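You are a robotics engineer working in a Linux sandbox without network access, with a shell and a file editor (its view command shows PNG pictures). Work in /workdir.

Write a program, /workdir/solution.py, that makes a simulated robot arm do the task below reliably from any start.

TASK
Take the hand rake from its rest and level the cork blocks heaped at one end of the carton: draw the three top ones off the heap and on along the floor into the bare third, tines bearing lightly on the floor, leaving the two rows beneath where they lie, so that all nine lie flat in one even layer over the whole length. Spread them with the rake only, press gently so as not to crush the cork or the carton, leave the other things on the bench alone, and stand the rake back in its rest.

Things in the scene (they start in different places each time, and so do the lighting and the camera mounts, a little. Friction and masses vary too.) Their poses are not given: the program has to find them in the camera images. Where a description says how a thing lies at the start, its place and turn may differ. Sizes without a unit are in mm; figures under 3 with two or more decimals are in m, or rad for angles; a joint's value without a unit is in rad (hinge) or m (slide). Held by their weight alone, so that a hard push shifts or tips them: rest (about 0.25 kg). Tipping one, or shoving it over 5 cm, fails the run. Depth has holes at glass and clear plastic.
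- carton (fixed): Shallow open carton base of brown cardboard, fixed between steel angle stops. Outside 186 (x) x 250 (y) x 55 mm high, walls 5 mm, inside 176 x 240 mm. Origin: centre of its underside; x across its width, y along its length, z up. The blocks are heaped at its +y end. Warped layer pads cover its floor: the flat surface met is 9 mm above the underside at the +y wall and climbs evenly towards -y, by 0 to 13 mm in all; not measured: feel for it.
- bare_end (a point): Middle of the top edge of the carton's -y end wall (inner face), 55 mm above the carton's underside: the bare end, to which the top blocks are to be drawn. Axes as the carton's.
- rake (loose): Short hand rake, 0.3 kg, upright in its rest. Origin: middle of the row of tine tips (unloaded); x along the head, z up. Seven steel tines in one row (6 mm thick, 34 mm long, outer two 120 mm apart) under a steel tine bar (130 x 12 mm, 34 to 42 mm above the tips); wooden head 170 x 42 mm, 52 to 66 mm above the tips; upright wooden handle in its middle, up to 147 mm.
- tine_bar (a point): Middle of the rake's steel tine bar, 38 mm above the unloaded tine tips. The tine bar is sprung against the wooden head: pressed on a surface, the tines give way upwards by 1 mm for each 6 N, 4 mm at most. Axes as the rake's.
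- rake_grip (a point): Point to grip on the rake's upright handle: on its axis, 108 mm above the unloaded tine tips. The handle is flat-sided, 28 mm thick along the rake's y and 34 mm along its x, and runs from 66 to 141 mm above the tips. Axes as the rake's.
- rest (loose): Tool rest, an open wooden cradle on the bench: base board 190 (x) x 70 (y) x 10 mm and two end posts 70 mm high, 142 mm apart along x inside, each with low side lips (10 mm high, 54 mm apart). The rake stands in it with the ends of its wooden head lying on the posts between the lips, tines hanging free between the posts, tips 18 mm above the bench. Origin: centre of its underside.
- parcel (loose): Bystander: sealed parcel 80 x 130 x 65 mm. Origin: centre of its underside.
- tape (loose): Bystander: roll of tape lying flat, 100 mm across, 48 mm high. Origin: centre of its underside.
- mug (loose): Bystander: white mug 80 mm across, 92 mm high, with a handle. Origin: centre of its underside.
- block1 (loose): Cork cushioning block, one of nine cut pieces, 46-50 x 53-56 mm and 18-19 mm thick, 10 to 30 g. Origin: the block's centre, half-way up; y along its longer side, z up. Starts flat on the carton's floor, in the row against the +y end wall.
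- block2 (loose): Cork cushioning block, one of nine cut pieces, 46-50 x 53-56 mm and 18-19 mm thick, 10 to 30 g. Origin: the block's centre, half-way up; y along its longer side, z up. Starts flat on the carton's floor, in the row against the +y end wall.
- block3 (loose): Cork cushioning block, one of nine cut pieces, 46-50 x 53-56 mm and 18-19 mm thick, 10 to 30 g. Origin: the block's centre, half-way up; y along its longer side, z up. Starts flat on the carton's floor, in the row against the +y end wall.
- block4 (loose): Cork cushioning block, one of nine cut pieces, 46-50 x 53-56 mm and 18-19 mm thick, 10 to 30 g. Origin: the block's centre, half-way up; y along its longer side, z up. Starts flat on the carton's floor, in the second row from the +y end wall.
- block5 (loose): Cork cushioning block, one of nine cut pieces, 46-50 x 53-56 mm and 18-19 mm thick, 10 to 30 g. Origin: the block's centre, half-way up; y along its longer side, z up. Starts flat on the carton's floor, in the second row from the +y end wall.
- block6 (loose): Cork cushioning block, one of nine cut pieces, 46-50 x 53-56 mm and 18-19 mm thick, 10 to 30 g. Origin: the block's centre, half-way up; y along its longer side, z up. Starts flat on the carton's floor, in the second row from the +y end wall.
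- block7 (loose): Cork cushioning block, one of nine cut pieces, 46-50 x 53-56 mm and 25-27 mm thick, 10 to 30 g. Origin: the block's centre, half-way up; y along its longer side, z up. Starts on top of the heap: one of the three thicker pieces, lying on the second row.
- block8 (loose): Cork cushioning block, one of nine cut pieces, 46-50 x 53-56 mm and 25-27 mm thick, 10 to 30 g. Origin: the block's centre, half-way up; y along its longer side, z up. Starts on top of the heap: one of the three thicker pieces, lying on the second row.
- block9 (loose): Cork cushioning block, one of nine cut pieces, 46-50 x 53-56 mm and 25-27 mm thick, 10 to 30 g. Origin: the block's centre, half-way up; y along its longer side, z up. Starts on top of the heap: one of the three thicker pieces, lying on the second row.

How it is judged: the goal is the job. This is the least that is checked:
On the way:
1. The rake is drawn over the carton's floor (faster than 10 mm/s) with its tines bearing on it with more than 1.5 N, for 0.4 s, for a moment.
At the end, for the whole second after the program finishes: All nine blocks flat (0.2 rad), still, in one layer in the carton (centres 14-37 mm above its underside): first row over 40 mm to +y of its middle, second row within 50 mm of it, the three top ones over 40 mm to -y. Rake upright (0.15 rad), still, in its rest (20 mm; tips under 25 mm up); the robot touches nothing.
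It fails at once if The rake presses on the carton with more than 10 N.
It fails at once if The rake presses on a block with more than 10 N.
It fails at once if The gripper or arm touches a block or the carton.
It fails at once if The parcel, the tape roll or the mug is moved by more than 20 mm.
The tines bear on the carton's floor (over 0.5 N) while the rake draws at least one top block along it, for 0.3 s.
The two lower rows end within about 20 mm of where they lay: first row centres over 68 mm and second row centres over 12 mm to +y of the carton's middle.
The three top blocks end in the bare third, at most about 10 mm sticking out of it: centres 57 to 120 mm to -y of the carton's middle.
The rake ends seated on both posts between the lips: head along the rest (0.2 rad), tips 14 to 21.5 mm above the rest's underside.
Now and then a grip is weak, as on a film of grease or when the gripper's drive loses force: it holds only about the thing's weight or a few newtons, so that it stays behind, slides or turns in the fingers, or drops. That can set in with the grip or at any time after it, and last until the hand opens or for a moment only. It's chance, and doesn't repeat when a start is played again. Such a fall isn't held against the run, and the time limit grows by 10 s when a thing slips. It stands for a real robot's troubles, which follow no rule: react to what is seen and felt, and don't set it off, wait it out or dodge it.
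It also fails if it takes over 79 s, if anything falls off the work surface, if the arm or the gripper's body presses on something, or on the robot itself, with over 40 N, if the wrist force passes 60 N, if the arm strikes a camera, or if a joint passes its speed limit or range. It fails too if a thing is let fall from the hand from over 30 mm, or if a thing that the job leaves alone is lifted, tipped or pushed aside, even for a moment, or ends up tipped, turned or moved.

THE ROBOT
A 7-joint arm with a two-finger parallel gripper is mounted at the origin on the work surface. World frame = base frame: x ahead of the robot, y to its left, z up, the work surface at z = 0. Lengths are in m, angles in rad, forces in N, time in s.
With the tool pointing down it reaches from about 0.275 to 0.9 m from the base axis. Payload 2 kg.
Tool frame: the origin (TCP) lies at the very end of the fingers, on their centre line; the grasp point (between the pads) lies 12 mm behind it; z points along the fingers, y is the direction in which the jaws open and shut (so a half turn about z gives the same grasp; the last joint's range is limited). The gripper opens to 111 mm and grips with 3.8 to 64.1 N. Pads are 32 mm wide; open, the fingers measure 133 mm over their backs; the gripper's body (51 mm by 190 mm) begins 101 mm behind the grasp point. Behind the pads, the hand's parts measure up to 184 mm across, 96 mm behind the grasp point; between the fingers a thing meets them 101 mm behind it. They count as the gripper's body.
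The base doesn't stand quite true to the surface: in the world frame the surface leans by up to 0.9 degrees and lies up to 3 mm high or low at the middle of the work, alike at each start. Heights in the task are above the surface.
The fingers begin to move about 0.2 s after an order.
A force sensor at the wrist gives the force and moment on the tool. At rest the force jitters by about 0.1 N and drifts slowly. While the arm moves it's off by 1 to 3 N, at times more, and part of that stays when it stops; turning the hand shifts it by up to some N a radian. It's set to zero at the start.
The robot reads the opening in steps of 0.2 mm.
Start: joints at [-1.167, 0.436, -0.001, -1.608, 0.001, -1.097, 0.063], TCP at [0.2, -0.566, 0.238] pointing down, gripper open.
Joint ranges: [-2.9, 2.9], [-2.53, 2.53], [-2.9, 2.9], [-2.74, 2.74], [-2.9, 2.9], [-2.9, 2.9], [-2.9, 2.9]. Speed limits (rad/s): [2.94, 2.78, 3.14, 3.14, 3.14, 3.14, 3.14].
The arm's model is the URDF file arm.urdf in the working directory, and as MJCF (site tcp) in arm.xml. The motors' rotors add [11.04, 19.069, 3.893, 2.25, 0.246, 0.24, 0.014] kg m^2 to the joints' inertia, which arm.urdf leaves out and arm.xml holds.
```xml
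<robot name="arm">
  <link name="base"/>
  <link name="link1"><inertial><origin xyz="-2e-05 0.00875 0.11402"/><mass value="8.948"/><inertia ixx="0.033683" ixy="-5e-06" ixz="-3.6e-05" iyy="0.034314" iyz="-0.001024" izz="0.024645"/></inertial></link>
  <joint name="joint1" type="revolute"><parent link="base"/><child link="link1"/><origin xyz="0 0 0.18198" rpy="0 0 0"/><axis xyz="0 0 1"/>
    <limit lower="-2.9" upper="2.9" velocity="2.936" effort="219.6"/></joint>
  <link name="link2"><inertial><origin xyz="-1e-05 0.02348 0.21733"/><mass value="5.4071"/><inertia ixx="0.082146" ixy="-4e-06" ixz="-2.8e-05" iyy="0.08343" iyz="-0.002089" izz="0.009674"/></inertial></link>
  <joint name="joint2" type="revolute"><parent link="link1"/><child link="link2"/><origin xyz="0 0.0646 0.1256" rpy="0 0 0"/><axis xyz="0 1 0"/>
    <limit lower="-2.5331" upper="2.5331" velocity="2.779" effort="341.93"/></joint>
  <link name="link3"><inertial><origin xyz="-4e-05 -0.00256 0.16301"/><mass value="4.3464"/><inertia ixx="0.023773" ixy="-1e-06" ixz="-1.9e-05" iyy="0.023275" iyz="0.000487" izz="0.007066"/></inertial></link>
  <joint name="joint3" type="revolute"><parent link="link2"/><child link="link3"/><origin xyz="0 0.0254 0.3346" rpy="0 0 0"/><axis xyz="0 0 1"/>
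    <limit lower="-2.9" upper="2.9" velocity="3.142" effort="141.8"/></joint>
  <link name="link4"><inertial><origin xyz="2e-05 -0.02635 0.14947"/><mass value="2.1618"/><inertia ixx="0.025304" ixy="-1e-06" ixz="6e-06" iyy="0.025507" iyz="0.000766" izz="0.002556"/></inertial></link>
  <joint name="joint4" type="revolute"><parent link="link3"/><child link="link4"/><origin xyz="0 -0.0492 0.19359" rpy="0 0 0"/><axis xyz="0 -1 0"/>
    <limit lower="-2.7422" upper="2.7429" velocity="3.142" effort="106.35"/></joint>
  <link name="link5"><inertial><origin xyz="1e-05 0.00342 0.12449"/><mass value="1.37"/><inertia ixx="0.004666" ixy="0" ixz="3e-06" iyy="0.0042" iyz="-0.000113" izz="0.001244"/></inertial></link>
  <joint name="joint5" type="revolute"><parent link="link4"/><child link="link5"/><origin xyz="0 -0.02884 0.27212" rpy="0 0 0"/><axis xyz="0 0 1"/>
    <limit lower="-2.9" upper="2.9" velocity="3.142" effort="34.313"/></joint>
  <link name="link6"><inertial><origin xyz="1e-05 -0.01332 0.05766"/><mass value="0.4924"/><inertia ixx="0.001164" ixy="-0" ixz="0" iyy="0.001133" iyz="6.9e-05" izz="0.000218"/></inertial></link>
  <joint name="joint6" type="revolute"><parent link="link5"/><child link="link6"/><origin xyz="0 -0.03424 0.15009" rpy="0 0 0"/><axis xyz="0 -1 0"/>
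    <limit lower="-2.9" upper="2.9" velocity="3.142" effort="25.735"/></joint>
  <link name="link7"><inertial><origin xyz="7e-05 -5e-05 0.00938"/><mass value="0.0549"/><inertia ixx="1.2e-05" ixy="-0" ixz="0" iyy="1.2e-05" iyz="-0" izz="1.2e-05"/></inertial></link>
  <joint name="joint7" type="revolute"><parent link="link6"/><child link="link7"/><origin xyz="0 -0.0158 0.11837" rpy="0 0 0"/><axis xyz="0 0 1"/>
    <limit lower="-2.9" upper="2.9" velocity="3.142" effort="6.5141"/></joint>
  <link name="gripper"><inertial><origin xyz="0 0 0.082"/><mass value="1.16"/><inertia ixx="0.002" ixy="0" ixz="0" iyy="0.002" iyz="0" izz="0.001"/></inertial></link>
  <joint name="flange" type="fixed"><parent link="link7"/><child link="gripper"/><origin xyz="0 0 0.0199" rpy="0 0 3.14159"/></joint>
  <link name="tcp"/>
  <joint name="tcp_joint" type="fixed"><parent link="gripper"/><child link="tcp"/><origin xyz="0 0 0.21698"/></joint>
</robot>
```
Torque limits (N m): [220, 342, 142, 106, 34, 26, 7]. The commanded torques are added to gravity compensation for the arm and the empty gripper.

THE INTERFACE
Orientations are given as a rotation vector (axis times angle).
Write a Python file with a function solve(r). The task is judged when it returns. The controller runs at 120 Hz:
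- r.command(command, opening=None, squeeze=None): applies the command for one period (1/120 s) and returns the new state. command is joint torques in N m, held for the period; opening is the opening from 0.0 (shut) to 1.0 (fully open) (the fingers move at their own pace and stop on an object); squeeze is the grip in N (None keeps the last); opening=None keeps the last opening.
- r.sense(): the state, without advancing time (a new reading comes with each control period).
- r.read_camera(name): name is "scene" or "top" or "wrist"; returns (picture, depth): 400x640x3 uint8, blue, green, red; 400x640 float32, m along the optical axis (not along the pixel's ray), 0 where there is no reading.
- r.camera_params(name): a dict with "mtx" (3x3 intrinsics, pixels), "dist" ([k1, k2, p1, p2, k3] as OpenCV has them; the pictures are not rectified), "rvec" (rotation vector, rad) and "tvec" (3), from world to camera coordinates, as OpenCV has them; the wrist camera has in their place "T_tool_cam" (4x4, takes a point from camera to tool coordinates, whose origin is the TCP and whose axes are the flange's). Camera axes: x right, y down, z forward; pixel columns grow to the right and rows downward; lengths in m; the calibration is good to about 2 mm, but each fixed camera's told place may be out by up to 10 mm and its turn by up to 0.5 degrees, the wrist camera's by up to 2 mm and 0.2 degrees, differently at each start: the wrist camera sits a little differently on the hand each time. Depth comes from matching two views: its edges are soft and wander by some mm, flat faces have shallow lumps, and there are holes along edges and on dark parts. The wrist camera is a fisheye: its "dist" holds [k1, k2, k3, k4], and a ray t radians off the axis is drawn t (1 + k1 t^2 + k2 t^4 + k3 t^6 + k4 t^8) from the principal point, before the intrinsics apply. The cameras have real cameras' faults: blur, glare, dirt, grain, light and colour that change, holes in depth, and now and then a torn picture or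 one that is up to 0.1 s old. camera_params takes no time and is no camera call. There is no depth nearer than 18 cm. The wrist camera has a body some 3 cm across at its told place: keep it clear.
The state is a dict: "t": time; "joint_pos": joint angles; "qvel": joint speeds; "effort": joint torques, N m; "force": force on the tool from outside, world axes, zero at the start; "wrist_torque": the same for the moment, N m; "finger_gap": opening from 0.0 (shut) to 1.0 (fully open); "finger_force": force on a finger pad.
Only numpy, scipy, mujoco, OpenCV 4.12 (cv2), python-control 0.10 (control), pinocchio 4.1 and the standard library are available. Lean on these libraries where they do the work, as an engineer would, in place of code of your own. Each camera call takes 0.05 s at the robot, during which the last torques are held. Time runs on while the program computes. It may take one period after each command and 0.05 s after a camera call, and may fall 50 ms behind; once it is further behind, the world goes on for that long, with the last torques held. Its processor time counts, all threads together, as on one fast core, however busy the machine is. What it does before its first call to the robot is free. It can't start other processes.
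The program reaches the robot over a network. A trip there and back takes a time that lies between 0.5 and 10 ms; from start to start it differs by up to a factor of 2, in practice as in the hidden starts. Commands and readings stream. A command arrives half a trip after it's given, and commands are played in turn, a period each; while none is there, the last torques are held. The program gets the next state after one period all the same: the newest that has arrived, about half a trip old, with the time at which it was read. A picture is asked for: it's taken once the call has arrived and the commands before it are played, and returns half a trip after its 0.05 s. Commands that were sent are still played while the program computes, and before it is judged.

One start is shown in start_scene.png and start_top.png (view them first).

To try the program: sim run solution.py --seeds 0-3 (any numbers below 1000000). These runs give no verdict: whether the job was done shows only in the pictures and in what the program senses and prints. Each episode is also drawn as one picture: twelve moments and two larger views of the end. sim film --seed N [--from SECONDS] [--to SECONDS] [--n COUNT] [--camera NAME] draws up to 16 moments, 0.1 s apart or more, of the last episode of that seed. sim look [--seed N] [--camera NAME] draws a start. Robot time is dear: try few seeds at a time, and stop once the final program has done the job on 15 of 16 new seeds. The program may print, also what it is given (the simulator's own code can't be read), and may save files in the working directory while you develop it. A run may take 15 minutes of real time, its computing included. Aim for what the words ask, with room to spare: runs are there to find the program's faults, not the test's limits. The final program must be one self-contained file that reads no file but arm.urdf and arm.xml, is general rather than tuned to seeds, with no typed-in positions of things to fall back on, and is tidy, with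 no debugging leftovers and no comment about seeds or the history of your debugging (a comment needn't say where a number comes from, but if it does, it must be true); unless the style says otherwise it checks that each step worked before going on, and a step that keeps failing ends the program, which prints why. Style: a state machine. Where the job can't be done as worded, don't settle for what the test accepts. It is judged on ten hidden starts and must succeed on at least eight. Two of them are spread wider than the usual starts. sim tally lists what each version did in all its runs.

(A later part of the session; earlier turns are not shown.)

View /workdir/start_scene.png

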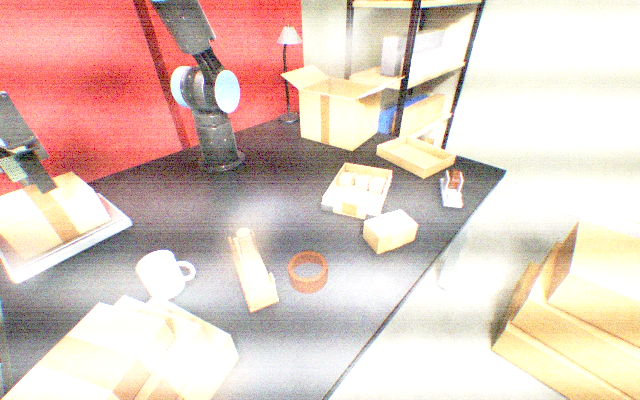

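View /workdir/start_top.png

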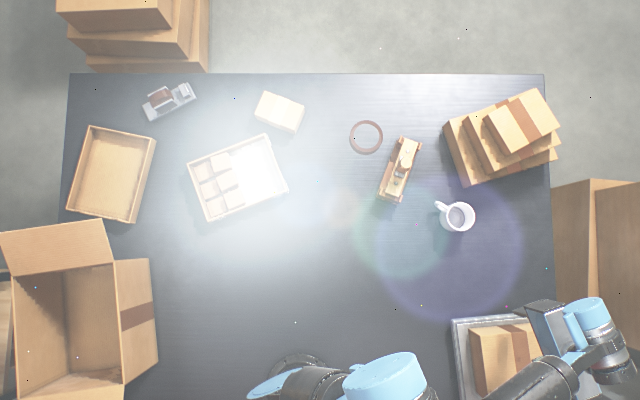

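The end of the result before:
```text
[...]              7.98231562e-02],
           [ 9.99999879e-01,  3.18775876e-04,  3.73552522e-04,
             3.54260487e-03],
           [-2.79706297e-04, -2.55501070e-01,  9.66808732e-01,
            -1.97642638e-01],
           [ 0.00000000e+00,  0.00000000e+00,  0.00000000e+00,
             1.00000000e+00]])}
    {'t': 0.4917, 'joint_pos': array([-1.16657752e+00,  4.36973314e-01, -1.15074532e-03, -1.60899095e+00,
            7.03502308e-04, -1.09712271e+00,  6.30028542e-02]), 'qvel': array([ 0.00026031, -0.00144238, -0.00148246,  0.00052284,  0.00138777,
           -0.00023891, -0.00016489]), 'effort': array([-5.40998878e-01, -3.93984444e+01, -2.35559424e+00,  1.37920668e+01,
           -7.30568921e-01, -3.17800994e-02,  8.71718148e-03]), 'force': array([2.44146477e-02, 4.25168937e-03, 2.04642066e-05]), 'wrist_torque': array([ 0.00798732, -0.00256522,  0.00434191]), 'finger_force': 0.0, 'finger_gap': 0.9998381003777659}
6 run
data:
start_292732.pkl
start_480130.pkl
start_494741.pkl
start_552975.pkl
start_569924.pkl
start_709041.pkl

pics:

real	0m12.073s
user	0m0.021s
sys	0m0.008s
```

```bash
cd /workdir; cat > dev/hm.py <<'E'
import numpy as np, cv2, pickle, glob
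def cloud(p,d):
    v,u=np.mgrid[:400,:640]
    n=cv2.undistortPoints(np.stack([u,v],-1).reshape(-1,1,2).astype(float),p['mtx'],p['dist']).reshape(400,640,2)
    P=np.concatenate([n,np.ones((400,640,1))],-1)*d[...,None]
    R=cv2.Rodrigues(p['rvec'])[0]
    return (P-p['tvec'])@R
if __name__=='__main__':
  rows=[]
  for f in sorted(glob.glob('data/start_*')):
    D=pickle.load(open(f,'rb'))
    p,ims=D['top']
    W=cloud(p,ims[0][1]); z=W[...,2]
    c=cv2.applyColorMap(np.clip((z+.02)/.18*255,0,255).astype(np.uint8),cv2.COLORMAP_TURBO); c[ims[0][1]==0]=0
    rows.append(np.hstack([ims[0][0][50:330,100:560],c[50:330,100:560]]))
  cv2.imwrite('pics/a.png',np.hstack([np.vstack(rows[:3]),np.vstack(rows[3:])]))
E
python3 dev/hm.py
```

View /workdir/pics/a.png

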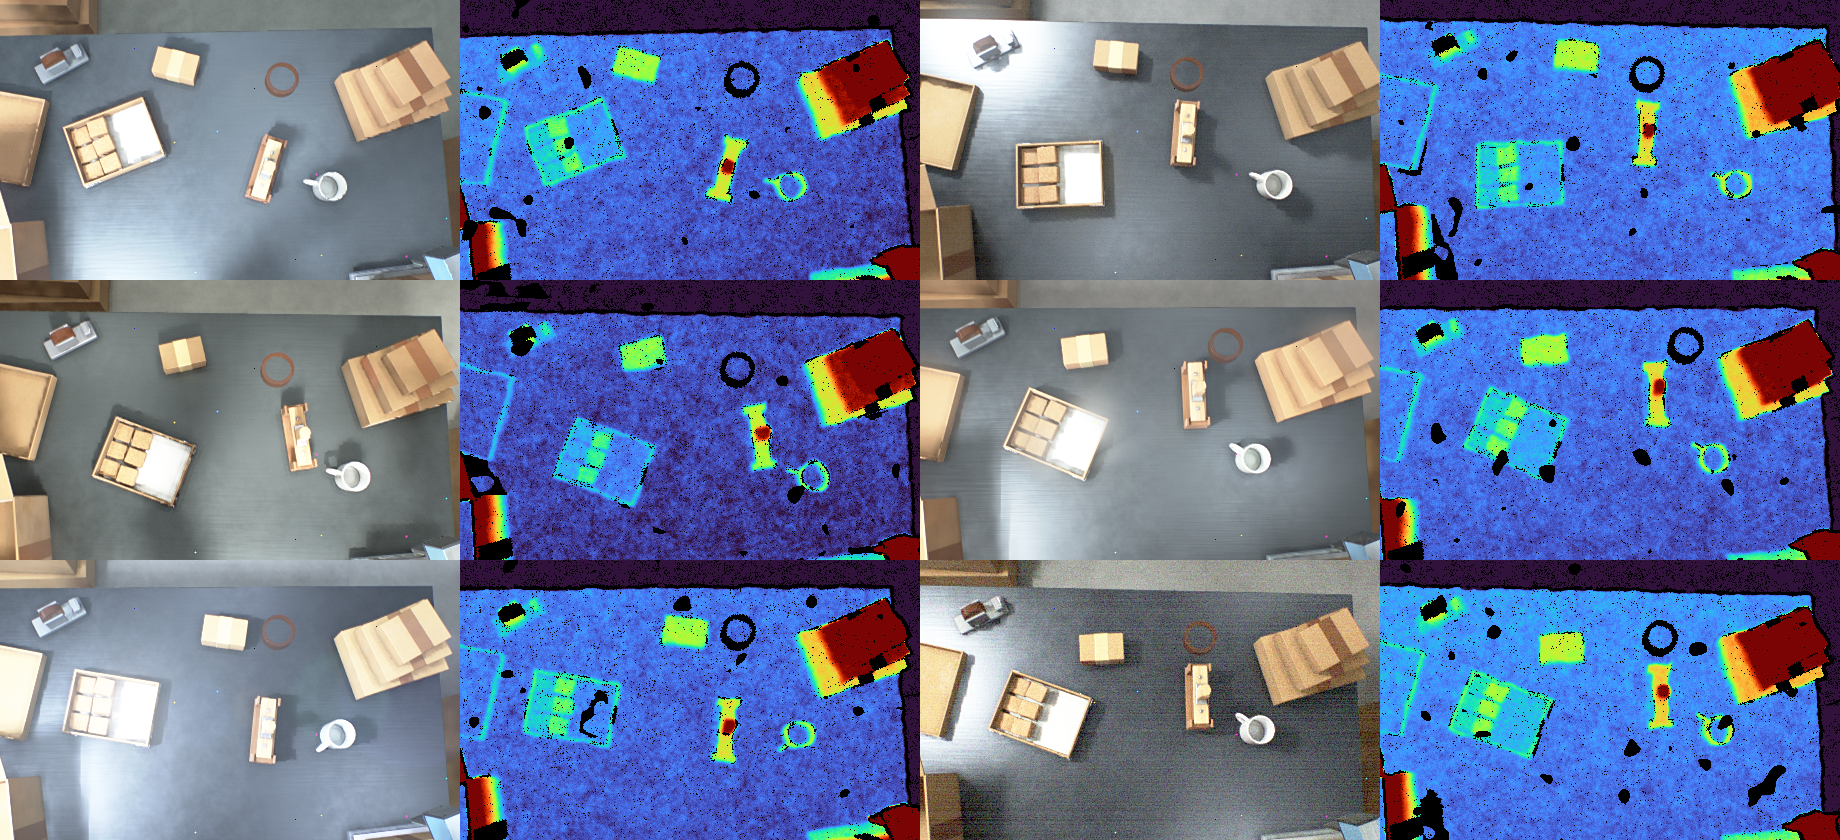

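```bash
cd /workdir; cat > dev/core.py <<'E'
import cv2, mujoco, numpy as np
from scipy.spatial.transform import Rotation as Rot
cv2.setNumThreads(1)
DT=1/120
def rz(a): return Rot.from_rotvec([0,0,a]).as_matrix()
def down(yaw): return rz(yaw)@np.diag([1.,-1,-1])
class Arm:
    def __init__(s,r):
        s.m=mujoco.MjModel.from_xml_path('arm.xml'); s.m.opt.gravity[:]=0; s.d=mujoco.MjData(s.m)
        s.r=r; s.s=r.sense(); s.q=s.s['joint_pos'].copy(); s.v=np.zeros(7); s.I=np.zeros(7)
        s.p,s.R,_=s.fk(s.q); s.log=[]; s.opening=1.; s.squeeze=40.; s.w=25.; s.fr=np.zeros(7); s.load=0
    def fk(s,q):
        s.d.qpos[:]=q; mujoco.mj_kinematics(s.m,s.d); mujoco.mj_comPos(s.m,s.d)
        J=np.zeros((6,7)); mujoco.mj_jacSite(s.m,s.d,J[:3],J[3:],0)
        return s.d.site_xpos[0].copy(),s.d.site_xmat[0].reshape(3,3).copy(),J
    def step(s,p,R):
        p0,R0,J=s.fk(s.q)
        e=np.r_[p-p0,Rot.from_matrix(R@R0.T).as_rotvec(),-0.02*s.q[2]]
        dq=np.linalg.solve(np.vstack([J,np.eye(7)[2]]),e)
        v=dq/DT; a=(v-s.v)/DT
        q,qd=s.s['joint_pos'],s.s['qvel']
        err=s.q-q-qd*DT*.5; ev=s.v-qd
        s.d.qvel[:]=v; mujoco.mj_forward(s.m,s.d); M=np.zeros((7,7)); 
        for i in range(7): mujoco.mj_mulM(s.m,s.d,M[i],np.eye(7)[i])
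        s.I+=DT*6*s.w**2*(M@err)
        tau=M@(a+s.w**2*err+1.6*s.w*ev)+s.d.qfrc_bias+s.I+s.fr*np.tanh(v/.01)+J[2]*s.load
        pm,Rm,_=s.fk(q)
        s.log.append(dict(s.s,qr=s.q.copy(),vr=v,tau=tau,ff=M@a+s.d.qfrc_bias,p=pm,pr=p0,er=Rot.from_matrix(Rm@R0.T).as_rotvec()))
        s.q=s.q+dq; s.v=v; s.p=p; s.R=R
        s.s=s.r.command(tau,s.opening,s.squeeze)
    def move(s,p,R,T):
        p0,R0=s.p,s.R; w=Rot.from_matrix(R@R0.T).as_rotvec(); n=int(T/DT)
        for i in range(1,n+1):
            u=i/n; u=u**3*(10-15*u+6*u*u)
            s.step(p0+u*(np.array(p)-p0),Rot.from_rotvec(u*w).as_matrix()@R0)
    def wait(s,T):
        for i in range(int(T/DT)): s.step(s.p,s.R)
def cloud(p,d):
    v,u=np.mgrid[:400,:640]
    n=cv2.undistortPoints(np.stack([u,v],-1).reshape(-1,1,2).astype(float),p['mtx'],p['dist']).reshape(400,640,2)
    P=np.concatenate([n,np.ones((400,640,1))],-1)*d[...,None]
    R=cv2.Rodrigues(p['rvec'])[0]
    return ((P-p['tvec'])@R)[d>0]
def coarse(P):
    c=.005; lo=np.array([.15,-.7]); n=(170,280)
    ij=np.floor((P[:,:2]-lo)/c).astype(int); ok=(ij>=0).all(1)&(ij<n).all(1)&(P[:,2]>-.05); P=P[ok]; ij=ij[ok]
    A=np.c_[P[:,:2],np.ones(len(P))]; pl=np.zeros(3)
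    for t in(.03,.015,.008,.006):
        k=abs(P[:,2]-A@pl)<t; pl=np.linalg.lstsq(A[k][::5],P[k,2][::5],rcond=None)[0]
    h=P[:,2]-A@pl; idx=ij[:,0]*n[1]+ij[:,1]
    cnt=np.bincount(idx,minlength=n[0]*n[1]); H=(np.bincount(idx,h,n[0]*n[1])/np.maximum(cnt,1)).reshape(n).astype('f4'); V=(cnt>0).reshape(n).astype('f4')
    out=[]
    for boxes,span in (([(0,0,.226,.29,0),(0,0,.186,.25,.04),(0,0,.172,.236,.017),(0,.09,.172,.056,.031),(0,.035,.165,.055,.055)],360),([(0,0,.23,.11,0),(0,0,.19,.07,.02),(0,0,.175,.046,.082),(0,0,.034,.03,.16)],180)):
        g=np.arange(-38,39)*c; X,Y=np.meshgrid(g,g,indexing='ij'); best=(9,)
        for a in np.radians(np.arange(0,span,5)):
            x=np.cos(a)*X+np.sin(a)*Y; y=-np.sin(a)*X+np.cos(a)*Y; T=np.zeros(X.shape,'f4'); M=T.copy()
            for cx,cy,sx,sy,z in boxes:
                k=(abs(x-cx)<sx/2)&(abs(y-cy)<sy/2); T[k]=z; M[k]=1
            f=lambda a,b:cv2.filter2D(a,-1,b,borderType=cv2.BORDER_CONSTANT)
            N=f(V,M); S=(f(H*H,M)-2*f(H,T)+f(V,T*T))/np.maximum(N,1); S[N<.6*M.sum()]=9
            i=np.unravel_index(S.argmin(),n)
            if S[i]<best[0]: best=(S[i],lo+(np.array(i)+.5)*c,a)
        out.append((best[0]**.5,)+best[1:])
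    return pl,out
E
cat > dev/t1.py <<'E'
import sys; sys.path.insert(0,'dev')
from core import *
import pickle,glob,time
for f in sorted(glob.glob('data/start_*')):
    p,ims=pickle.load(open(f,'rb'))['top']; t=time.time()
    print(coarse(cloud(p,ims[0][1])),time.time()-t, np.std((ims[0][1]-ims[1][1])[(ims[0][1]>0)&(ims[1][1]>0)&(abs(ims[0][1]-ims[1][1])<.03)&(ims[0][1]<1.5)]))
E
python3 dev/t1.py
cat > dev/e1.py <<'E'
exec(open('dev/core.py').read())
import pickle
def solve(r):
    a=Arm(r); print(a.p,a.R)
    pl,(C,K)=coarse(cloud(r.camera_params('top'),r.read_camera('top')[1])); print(pl,C,K,r.sense()['t'])
    a.s=r.sense()
    y0=np.arctan2(a.R[1,0],a.R[0,0]); shots=[]
    def shot():
        a.wait(.4); shots.append((a.fk(a.s['joint_pos'])[:2],r.read_camera('wrist'))); a.s=r.sense()
    near=lambda y,ref:(y-ref+np.pi/2)%np.pi-np.pi/2+ref
    yk=near(K[2],y0+1.0); yc=near(C[2],y0+1.4); print(y0,yk,yc)
    a.move(a.p+[0,0,.06],a.R,.7)
    R=down(yk); a.move(np.r_[K[1],.24]-R[:,0]*.0,R,2.5); shot()
    R=down(yc); a.move(np.r_[C[1],.24],R,2); shot()
    a.move(np.r_[C[1],.12],R,1.); shot();shot()
    a.move(a.p+[0,0,.02],R,2.);a.wait(.5); a.move(a.p-[0,0,.02],R,2.);a.wait(.5)
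    a.move(a.p+R[:,1]*.06,R,3.);a.wait(.5); a.move(a.p-R[:,1]*.06,R,3.);a.wait(.5)
    a.move(np.r_[C[1],.24],R,1)
    R=down(yk); a.move(np.r_[K[1],.24],R,2); a.move(np.r_[K[1],.19],R,.7); shot()
    a.move(np.r_[K[1],.125],R,1); shot()
    pickle.dump(dict(shots=shots,log=a.log,cam=r.camera_params('wrist'),C=C,K=K,pl=pl),open('data/e1_%d.pkl'%abs(int(r.camera_params('top')['tvec'][0]*1e7)),'wb'))
E
sim run dev/e1.py --seeds 0; ls pics
```

```text
(array([ 0.01301585,  0.01111393, -0.00559383]), [(np.float32(0.01171772), array([0.5875, 0.2625]), np.float64(0.3490658503988659)), (np.float32(0.018047133), array([ 0.4975, -0.1875]), np.float64(2.792526803190927))]) 0.9575855731964111 0.0060765673
(array([ 0.01064657,  0.00425001, -0.01206859]), [(np.float32(0.011461713), array([0.4675, 0.1725]), np.float64(5.934119456780721)), (np.float32(0.0188664), array([ 0.5425, -0.2875]), np.float64(0.17453292519943295))]) 0.9384262561798096 0.0061110556
(array([ 0.01378014,  0.00395831, -0.00499812]), [(np.float32(0.012468524), array([0.5675, 0.2475]), np.float64(6.1086523819801535)), (np.float32(0.015026242), array([ 0.4925, -0.2025]), np.float64(3.0543261909900767))]) 0.9417634010314941 0.0060387016
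(array([ 0.0127651 , -0.00246995, -0.00017449]), [(np.float32(0.011982544), array([0.4675, 0.1825]), np.float64(0.08726646259971647)), (np.float32(0.017598096), array([ 0.5925, -0.1875]), np.float64(3.0543261909900767))]) 0.9372081756591797 0.006148278
(array([ 0.01323255,  0.00505519, -0.00434685]), [(np.float32(0.0120360525), array([0.5625, 0.1725]), np.float64(5.846852994181004)), (np.float32(0.019438254), array([ 0.6675, -0.2375]), np.float64(0.0))]) 0.9297473430633545 0.00600721
(array([0.0182772 , 0.00479033, 0.00013317]), [(np.float32(0.010661818), array([0.5575, 0.2225]), np.float64(5.934119456780721)), (np.float32(0.018896056), array([ 0.6175, -0.2525]), np.float64(0.08726646259971647))]) 0.9508633613586426 0.006093753
seed 0: ran (28.02 s, 1.01 s of it while the program computed)
  peaks (forces smoothed over 0.04 s; joint_speed as a share of its limit): {'wrist_N': 0.9, 'joint_speed': 0.33}
  printed:
    [ 0.19991334 -0.56519794  0.23776538] [[ 3.33333468e-01 -9.42808896e-01 -4.29325271e-04]
     [-9.42807746e-01 -3.33333733e-01  1.47541008e-03]
     [-1.53413835e-03 -8.70323678e-05 -9.99998819e-01]]
    [ 0.01323255  0.00505519 -0.00434685] (np.float32(0.0120360525), array([0.5625, 0.1725]), np.float64(5.846852994181004)) (np.float32(0.019438254), array([ 0.6675, -0.2375]), np.float64(0.0)) 0.9417
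    -1.2309588584160926 0.0 -0.4363323129985819
seed 0 drawn, picture: /workdir/pics/film_7_0.png
1 run
a.png
film_7_0.png
```

```bash
cd /workdir; python3 -c "import matplotlib; print(matplotlib.__version__)"; cat > dev/t2.py <<'E'
import sys; sys.path.insert(0,'dev')
from core import *
import pickle,glob,time
D=pickle.load(open(glob.glob('data/e1_*')[0],'rb')); cam=D['cam']
v,u=np.mgrid[:400,:640]; K=cam['mtx']; x=(u-K[0,2])/K[0,0]; y=(v-K[1,2])/K[1,1]; rd=np.hypot(x,y)
t=np.linspace(0,1.2,500); k=cam['dist']; f=t*(1+k[0]*t**2+k[1]*t**4+k[2]*t**6+k[3]*t**8); print(rd.max(), np.c_[t,f][::25])
th=np.interp(rd,np.maximum.accumulate(f),t); rays=np.stack([x/rd*np.tan(th),y/rd*np.tan(th),np.ones_like(x)],-1)
rows=[]
for (p,R),(im,d) in D['shots']:
    T=cam['T_tool_cam']; W=((rays*d[...,None])@T[:3,:3].T+T[:3,3])@R.T+p
    c=cv2.applyColorMap(np.clip((W[...,2]+.01)/.12*255,0,255).astype(np.uint8),cv2.COLORMAP_TURBO); c[d==0]=0
    rows.append(np.hstack([im,c]))
cv2.imwrite('pics/a.png',np.vstack(rows[:3]));cv2.imwrite('pics/b.png',np.vstack(rows[3:]))
E
python3 dev/t2.py
```

View /workdir/pics/a.png

View /workdir/pics/b.png

View /workdir/pics/film_7_0.png

```text
3.11.2
1.0668067819115306 [[0.         0.        ]
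 [0.06012024 0.06020149]
 [0.12024048 0.12091027]
 [0.18036072 0.18272656]
 [0.24048096 0.24640795]
 [0.3006012  0.3128804 ]
 [0.36072144 0.38317756]
 [0.42084168 0.45830021]
 [0.48096192 0.53900139]
 [0.54108216 0.62551972]
 [0.6012024  0.71730356]
 [0.66132265 0.81279261]
 [0.72144289 0.90935069]
 [0.78156313 1.00347376]
 [0.84168337 1.09143134]
 [0.90180361 1.17053683]
 [0.96192385 1.24128268]
 [1.02204409 1.31062072]
 [1.08216433 1.3967153 ]
 [1.14228457 1.53554785]]
```

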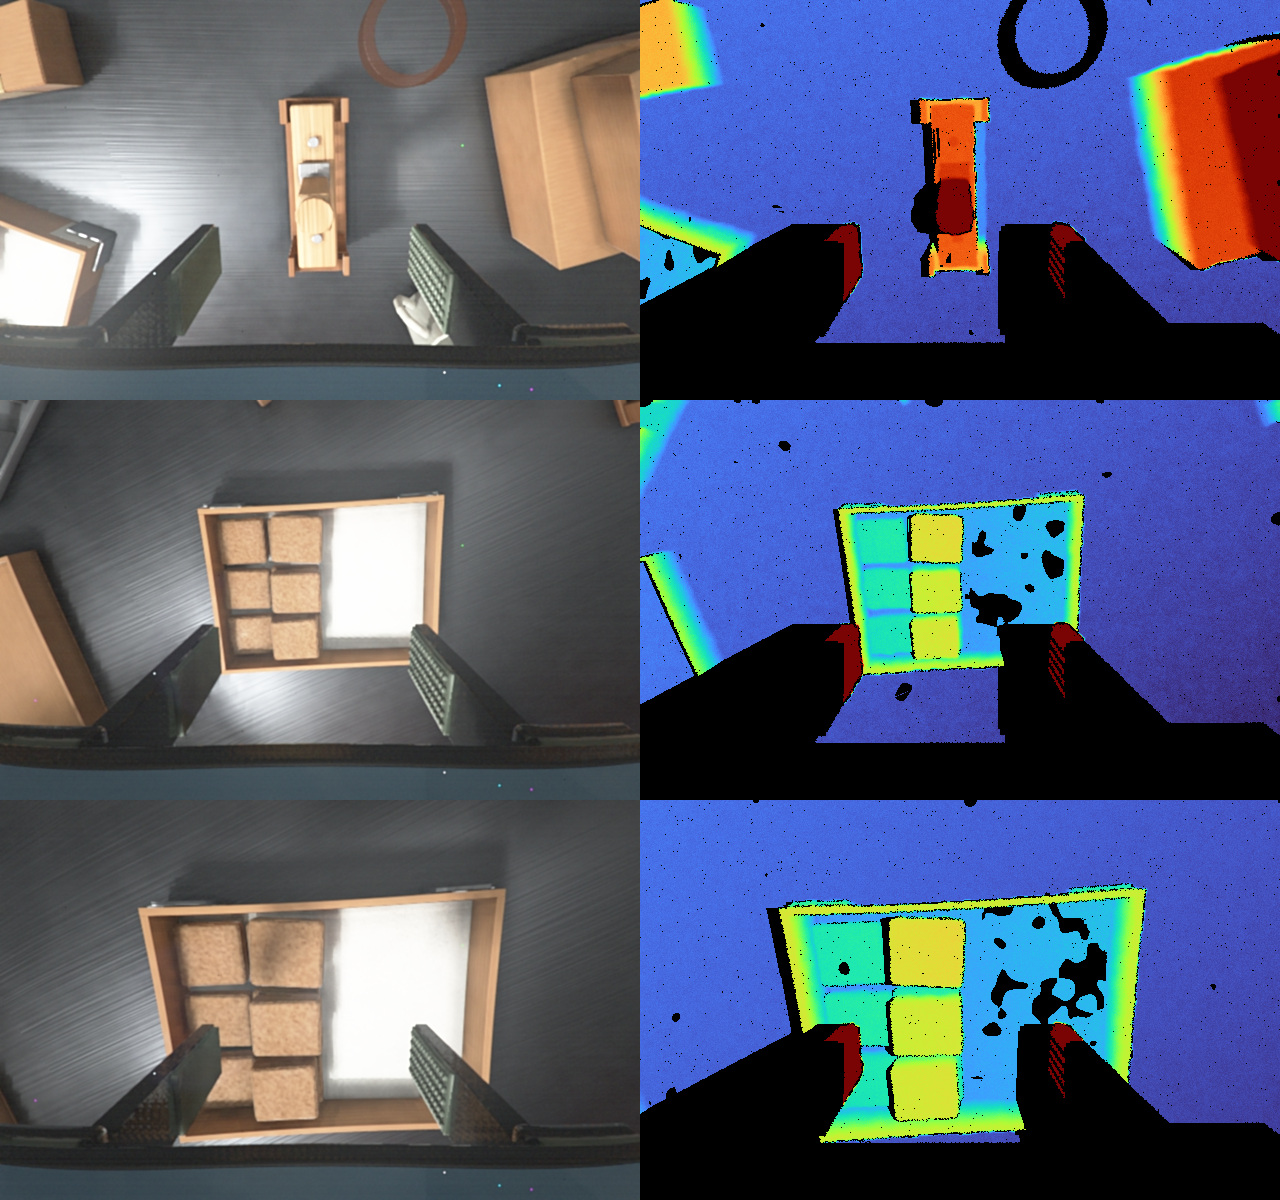

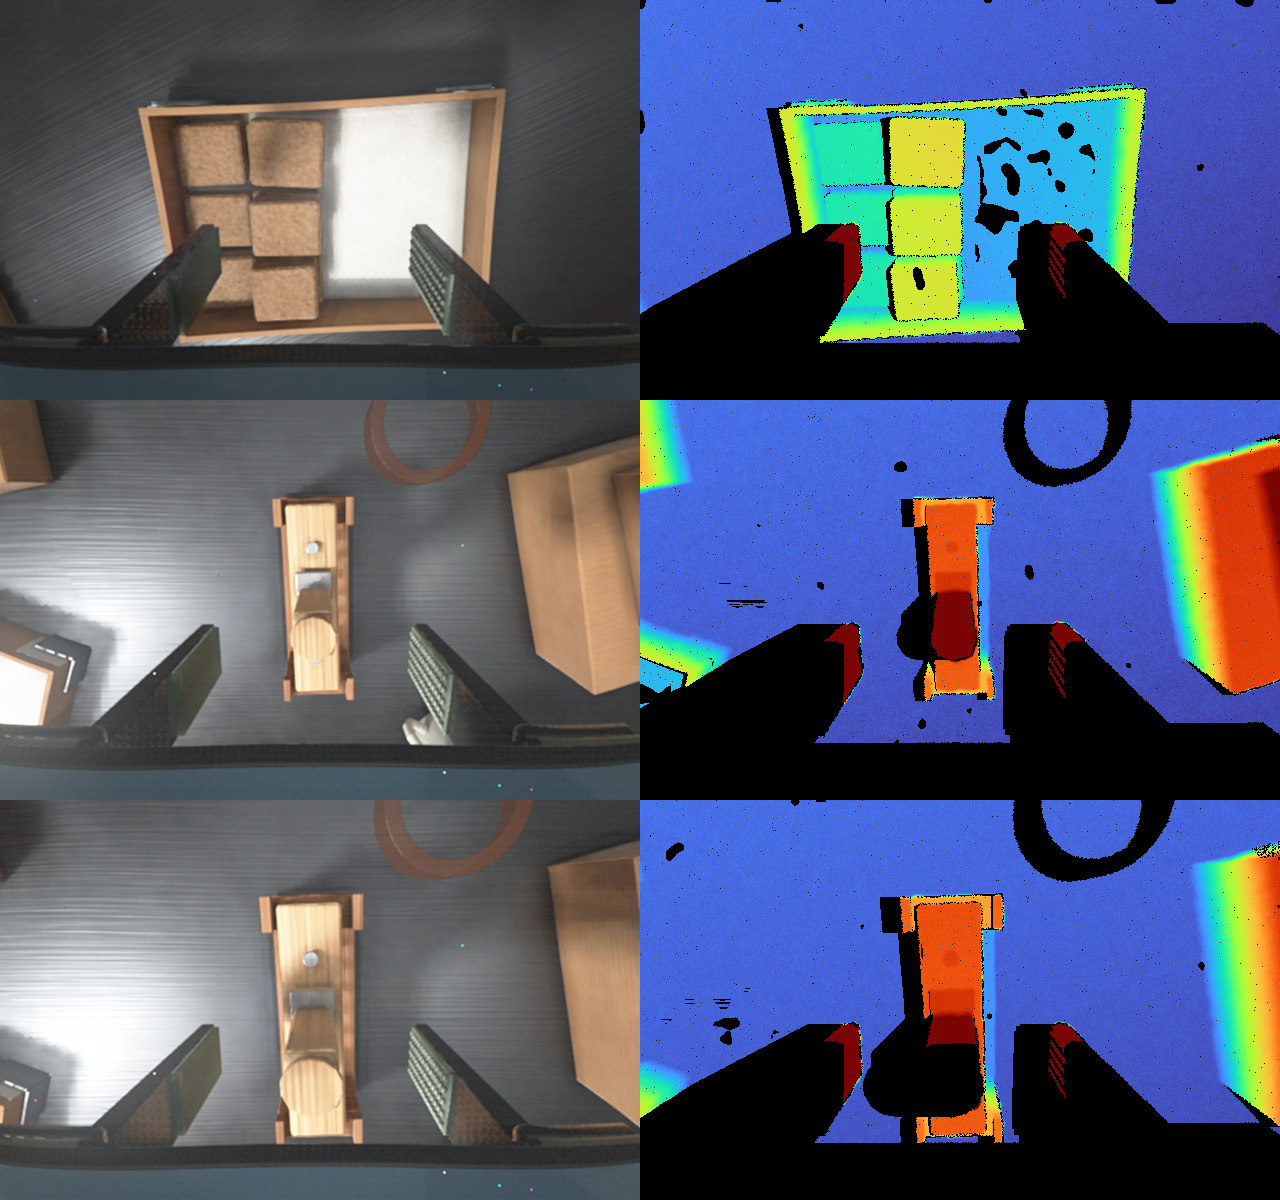

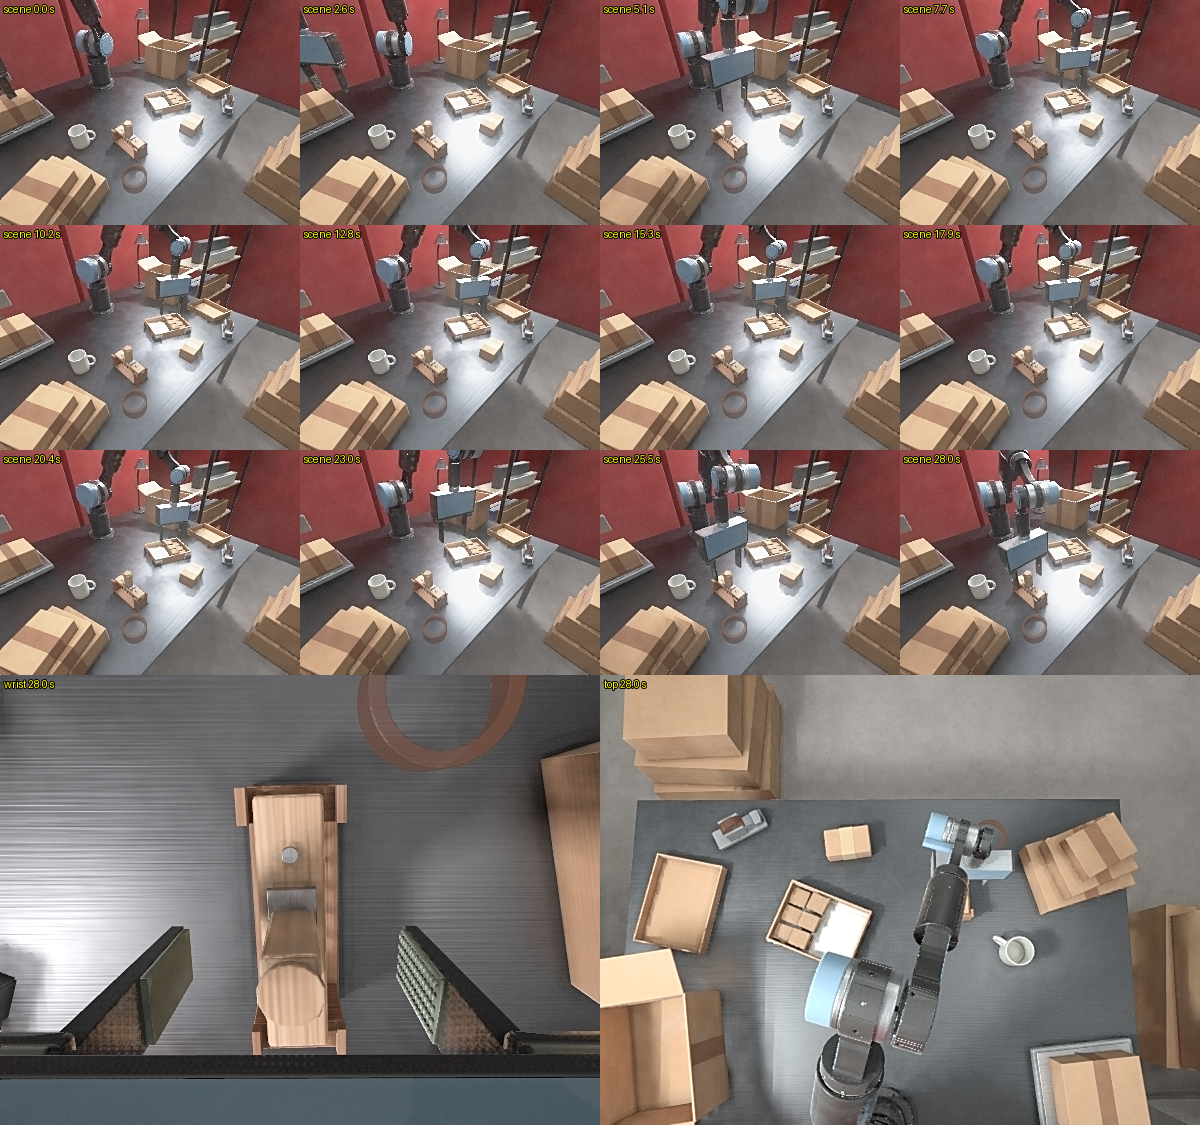

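```bash
cd /workdir; cat >> dev/t2.py <<'E'
import matplotlib; matplotlib.use('Agg'); import matplotlib.pyplot as plt
L={k:np.array([l[k] for l in D['log']]) for k in D['log'][0]}; t=L['t']
f,ax=plt.subplots(7,1,figsize=(18,16),sharex=True)
for a,y,n in zip(ax,[L['pr'],(L['p']-L['pr'])*1e3,L['er']*1e3,L['force'],L['wrist_torque'],L['tau']-L['ff'],L['vr']],'pr ep er F T fb vr'.split()): a.plot(t,y); a.set_ylabel(n); a.grid()
plt.tight_layout(); plt.savefig('pics/a.png',dpi=90)
f,ax=plt.subplots(3,4,figsize=(20,14)); ax=ax.ravel()
for j in range(7): ax[j].plot(L['vr'][:,j],(L['tau']-L['ff'])[:,j],'.',ms=2)
for i,((p,R),(im,d)) in enumerate(D['shots']):
    W=(((rays*d[...,None])@T[:3,:3].T+T[:3,3])@R.T+p)[d>0]
    W=W[np.hypot(*(W[:,:2]-p[:2]).T)<.25]
    A=np.c_[W[:,:2]-[.55,0],np.ones(len(W))]; pl=np.zeros(3)
    for tt in(.015,.008,.004,.003):
        k=abs(W[:,2]-A@pl)<tt; pl=np.linalg.lstsq(A[k],W[k,2],rcond=None)[0]
    h=W[:,2]-A@pl; print(pl,h[k].std(), np.median(h[abs(h-.084)<.003]),np.median(h[abs(h-.165)<.004]))
    if i in(0,1,2,4,5):
        a=ax[7+[0,1,2,4,5].index(i)]; o=np.argsort(h); a.scatter(W[o,0],W[o,1],c=h[o],s=2,cmap='turbo',vmin=0,vmax=.1); a.set_xlim(p[0]-.16,p[0]+.16);a.set_ylim(p[1]-.16,p[1]+.16)
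plt.tight_layout(); plt.savefig('pics/b.png',dpi=90)
E
python3 dev/t2.py 2>/dev/null| tail -6
```

View /workdir/pics/a.png

View /workdir/pics/b.png

```text
[0.01406722 0.00410987 0.00185666] 0.0009183269357480289 0.08432001397781236 0.16570314456402918
[0.0152525  0.00457181 0.00060088] 0.0009141883693972242 0.0857524548408854 0.16820627766895244
[0.01513687 0.0046254  0.00114922] 0.0007725530238459754 0.08130524856267247 nan
[0.01517977 0.00459826 0.00111593] 0.0007688172667150237 0.08453597467252068 nan
[0.01414302 0.00404922 0.00208315] 0.0008496944329689562 0.08428937262720632 0.16568179704921573
[0.01400034 0.00407026 0.00235474] 0.0007718819041818648 0.08425572091186373 nan
```

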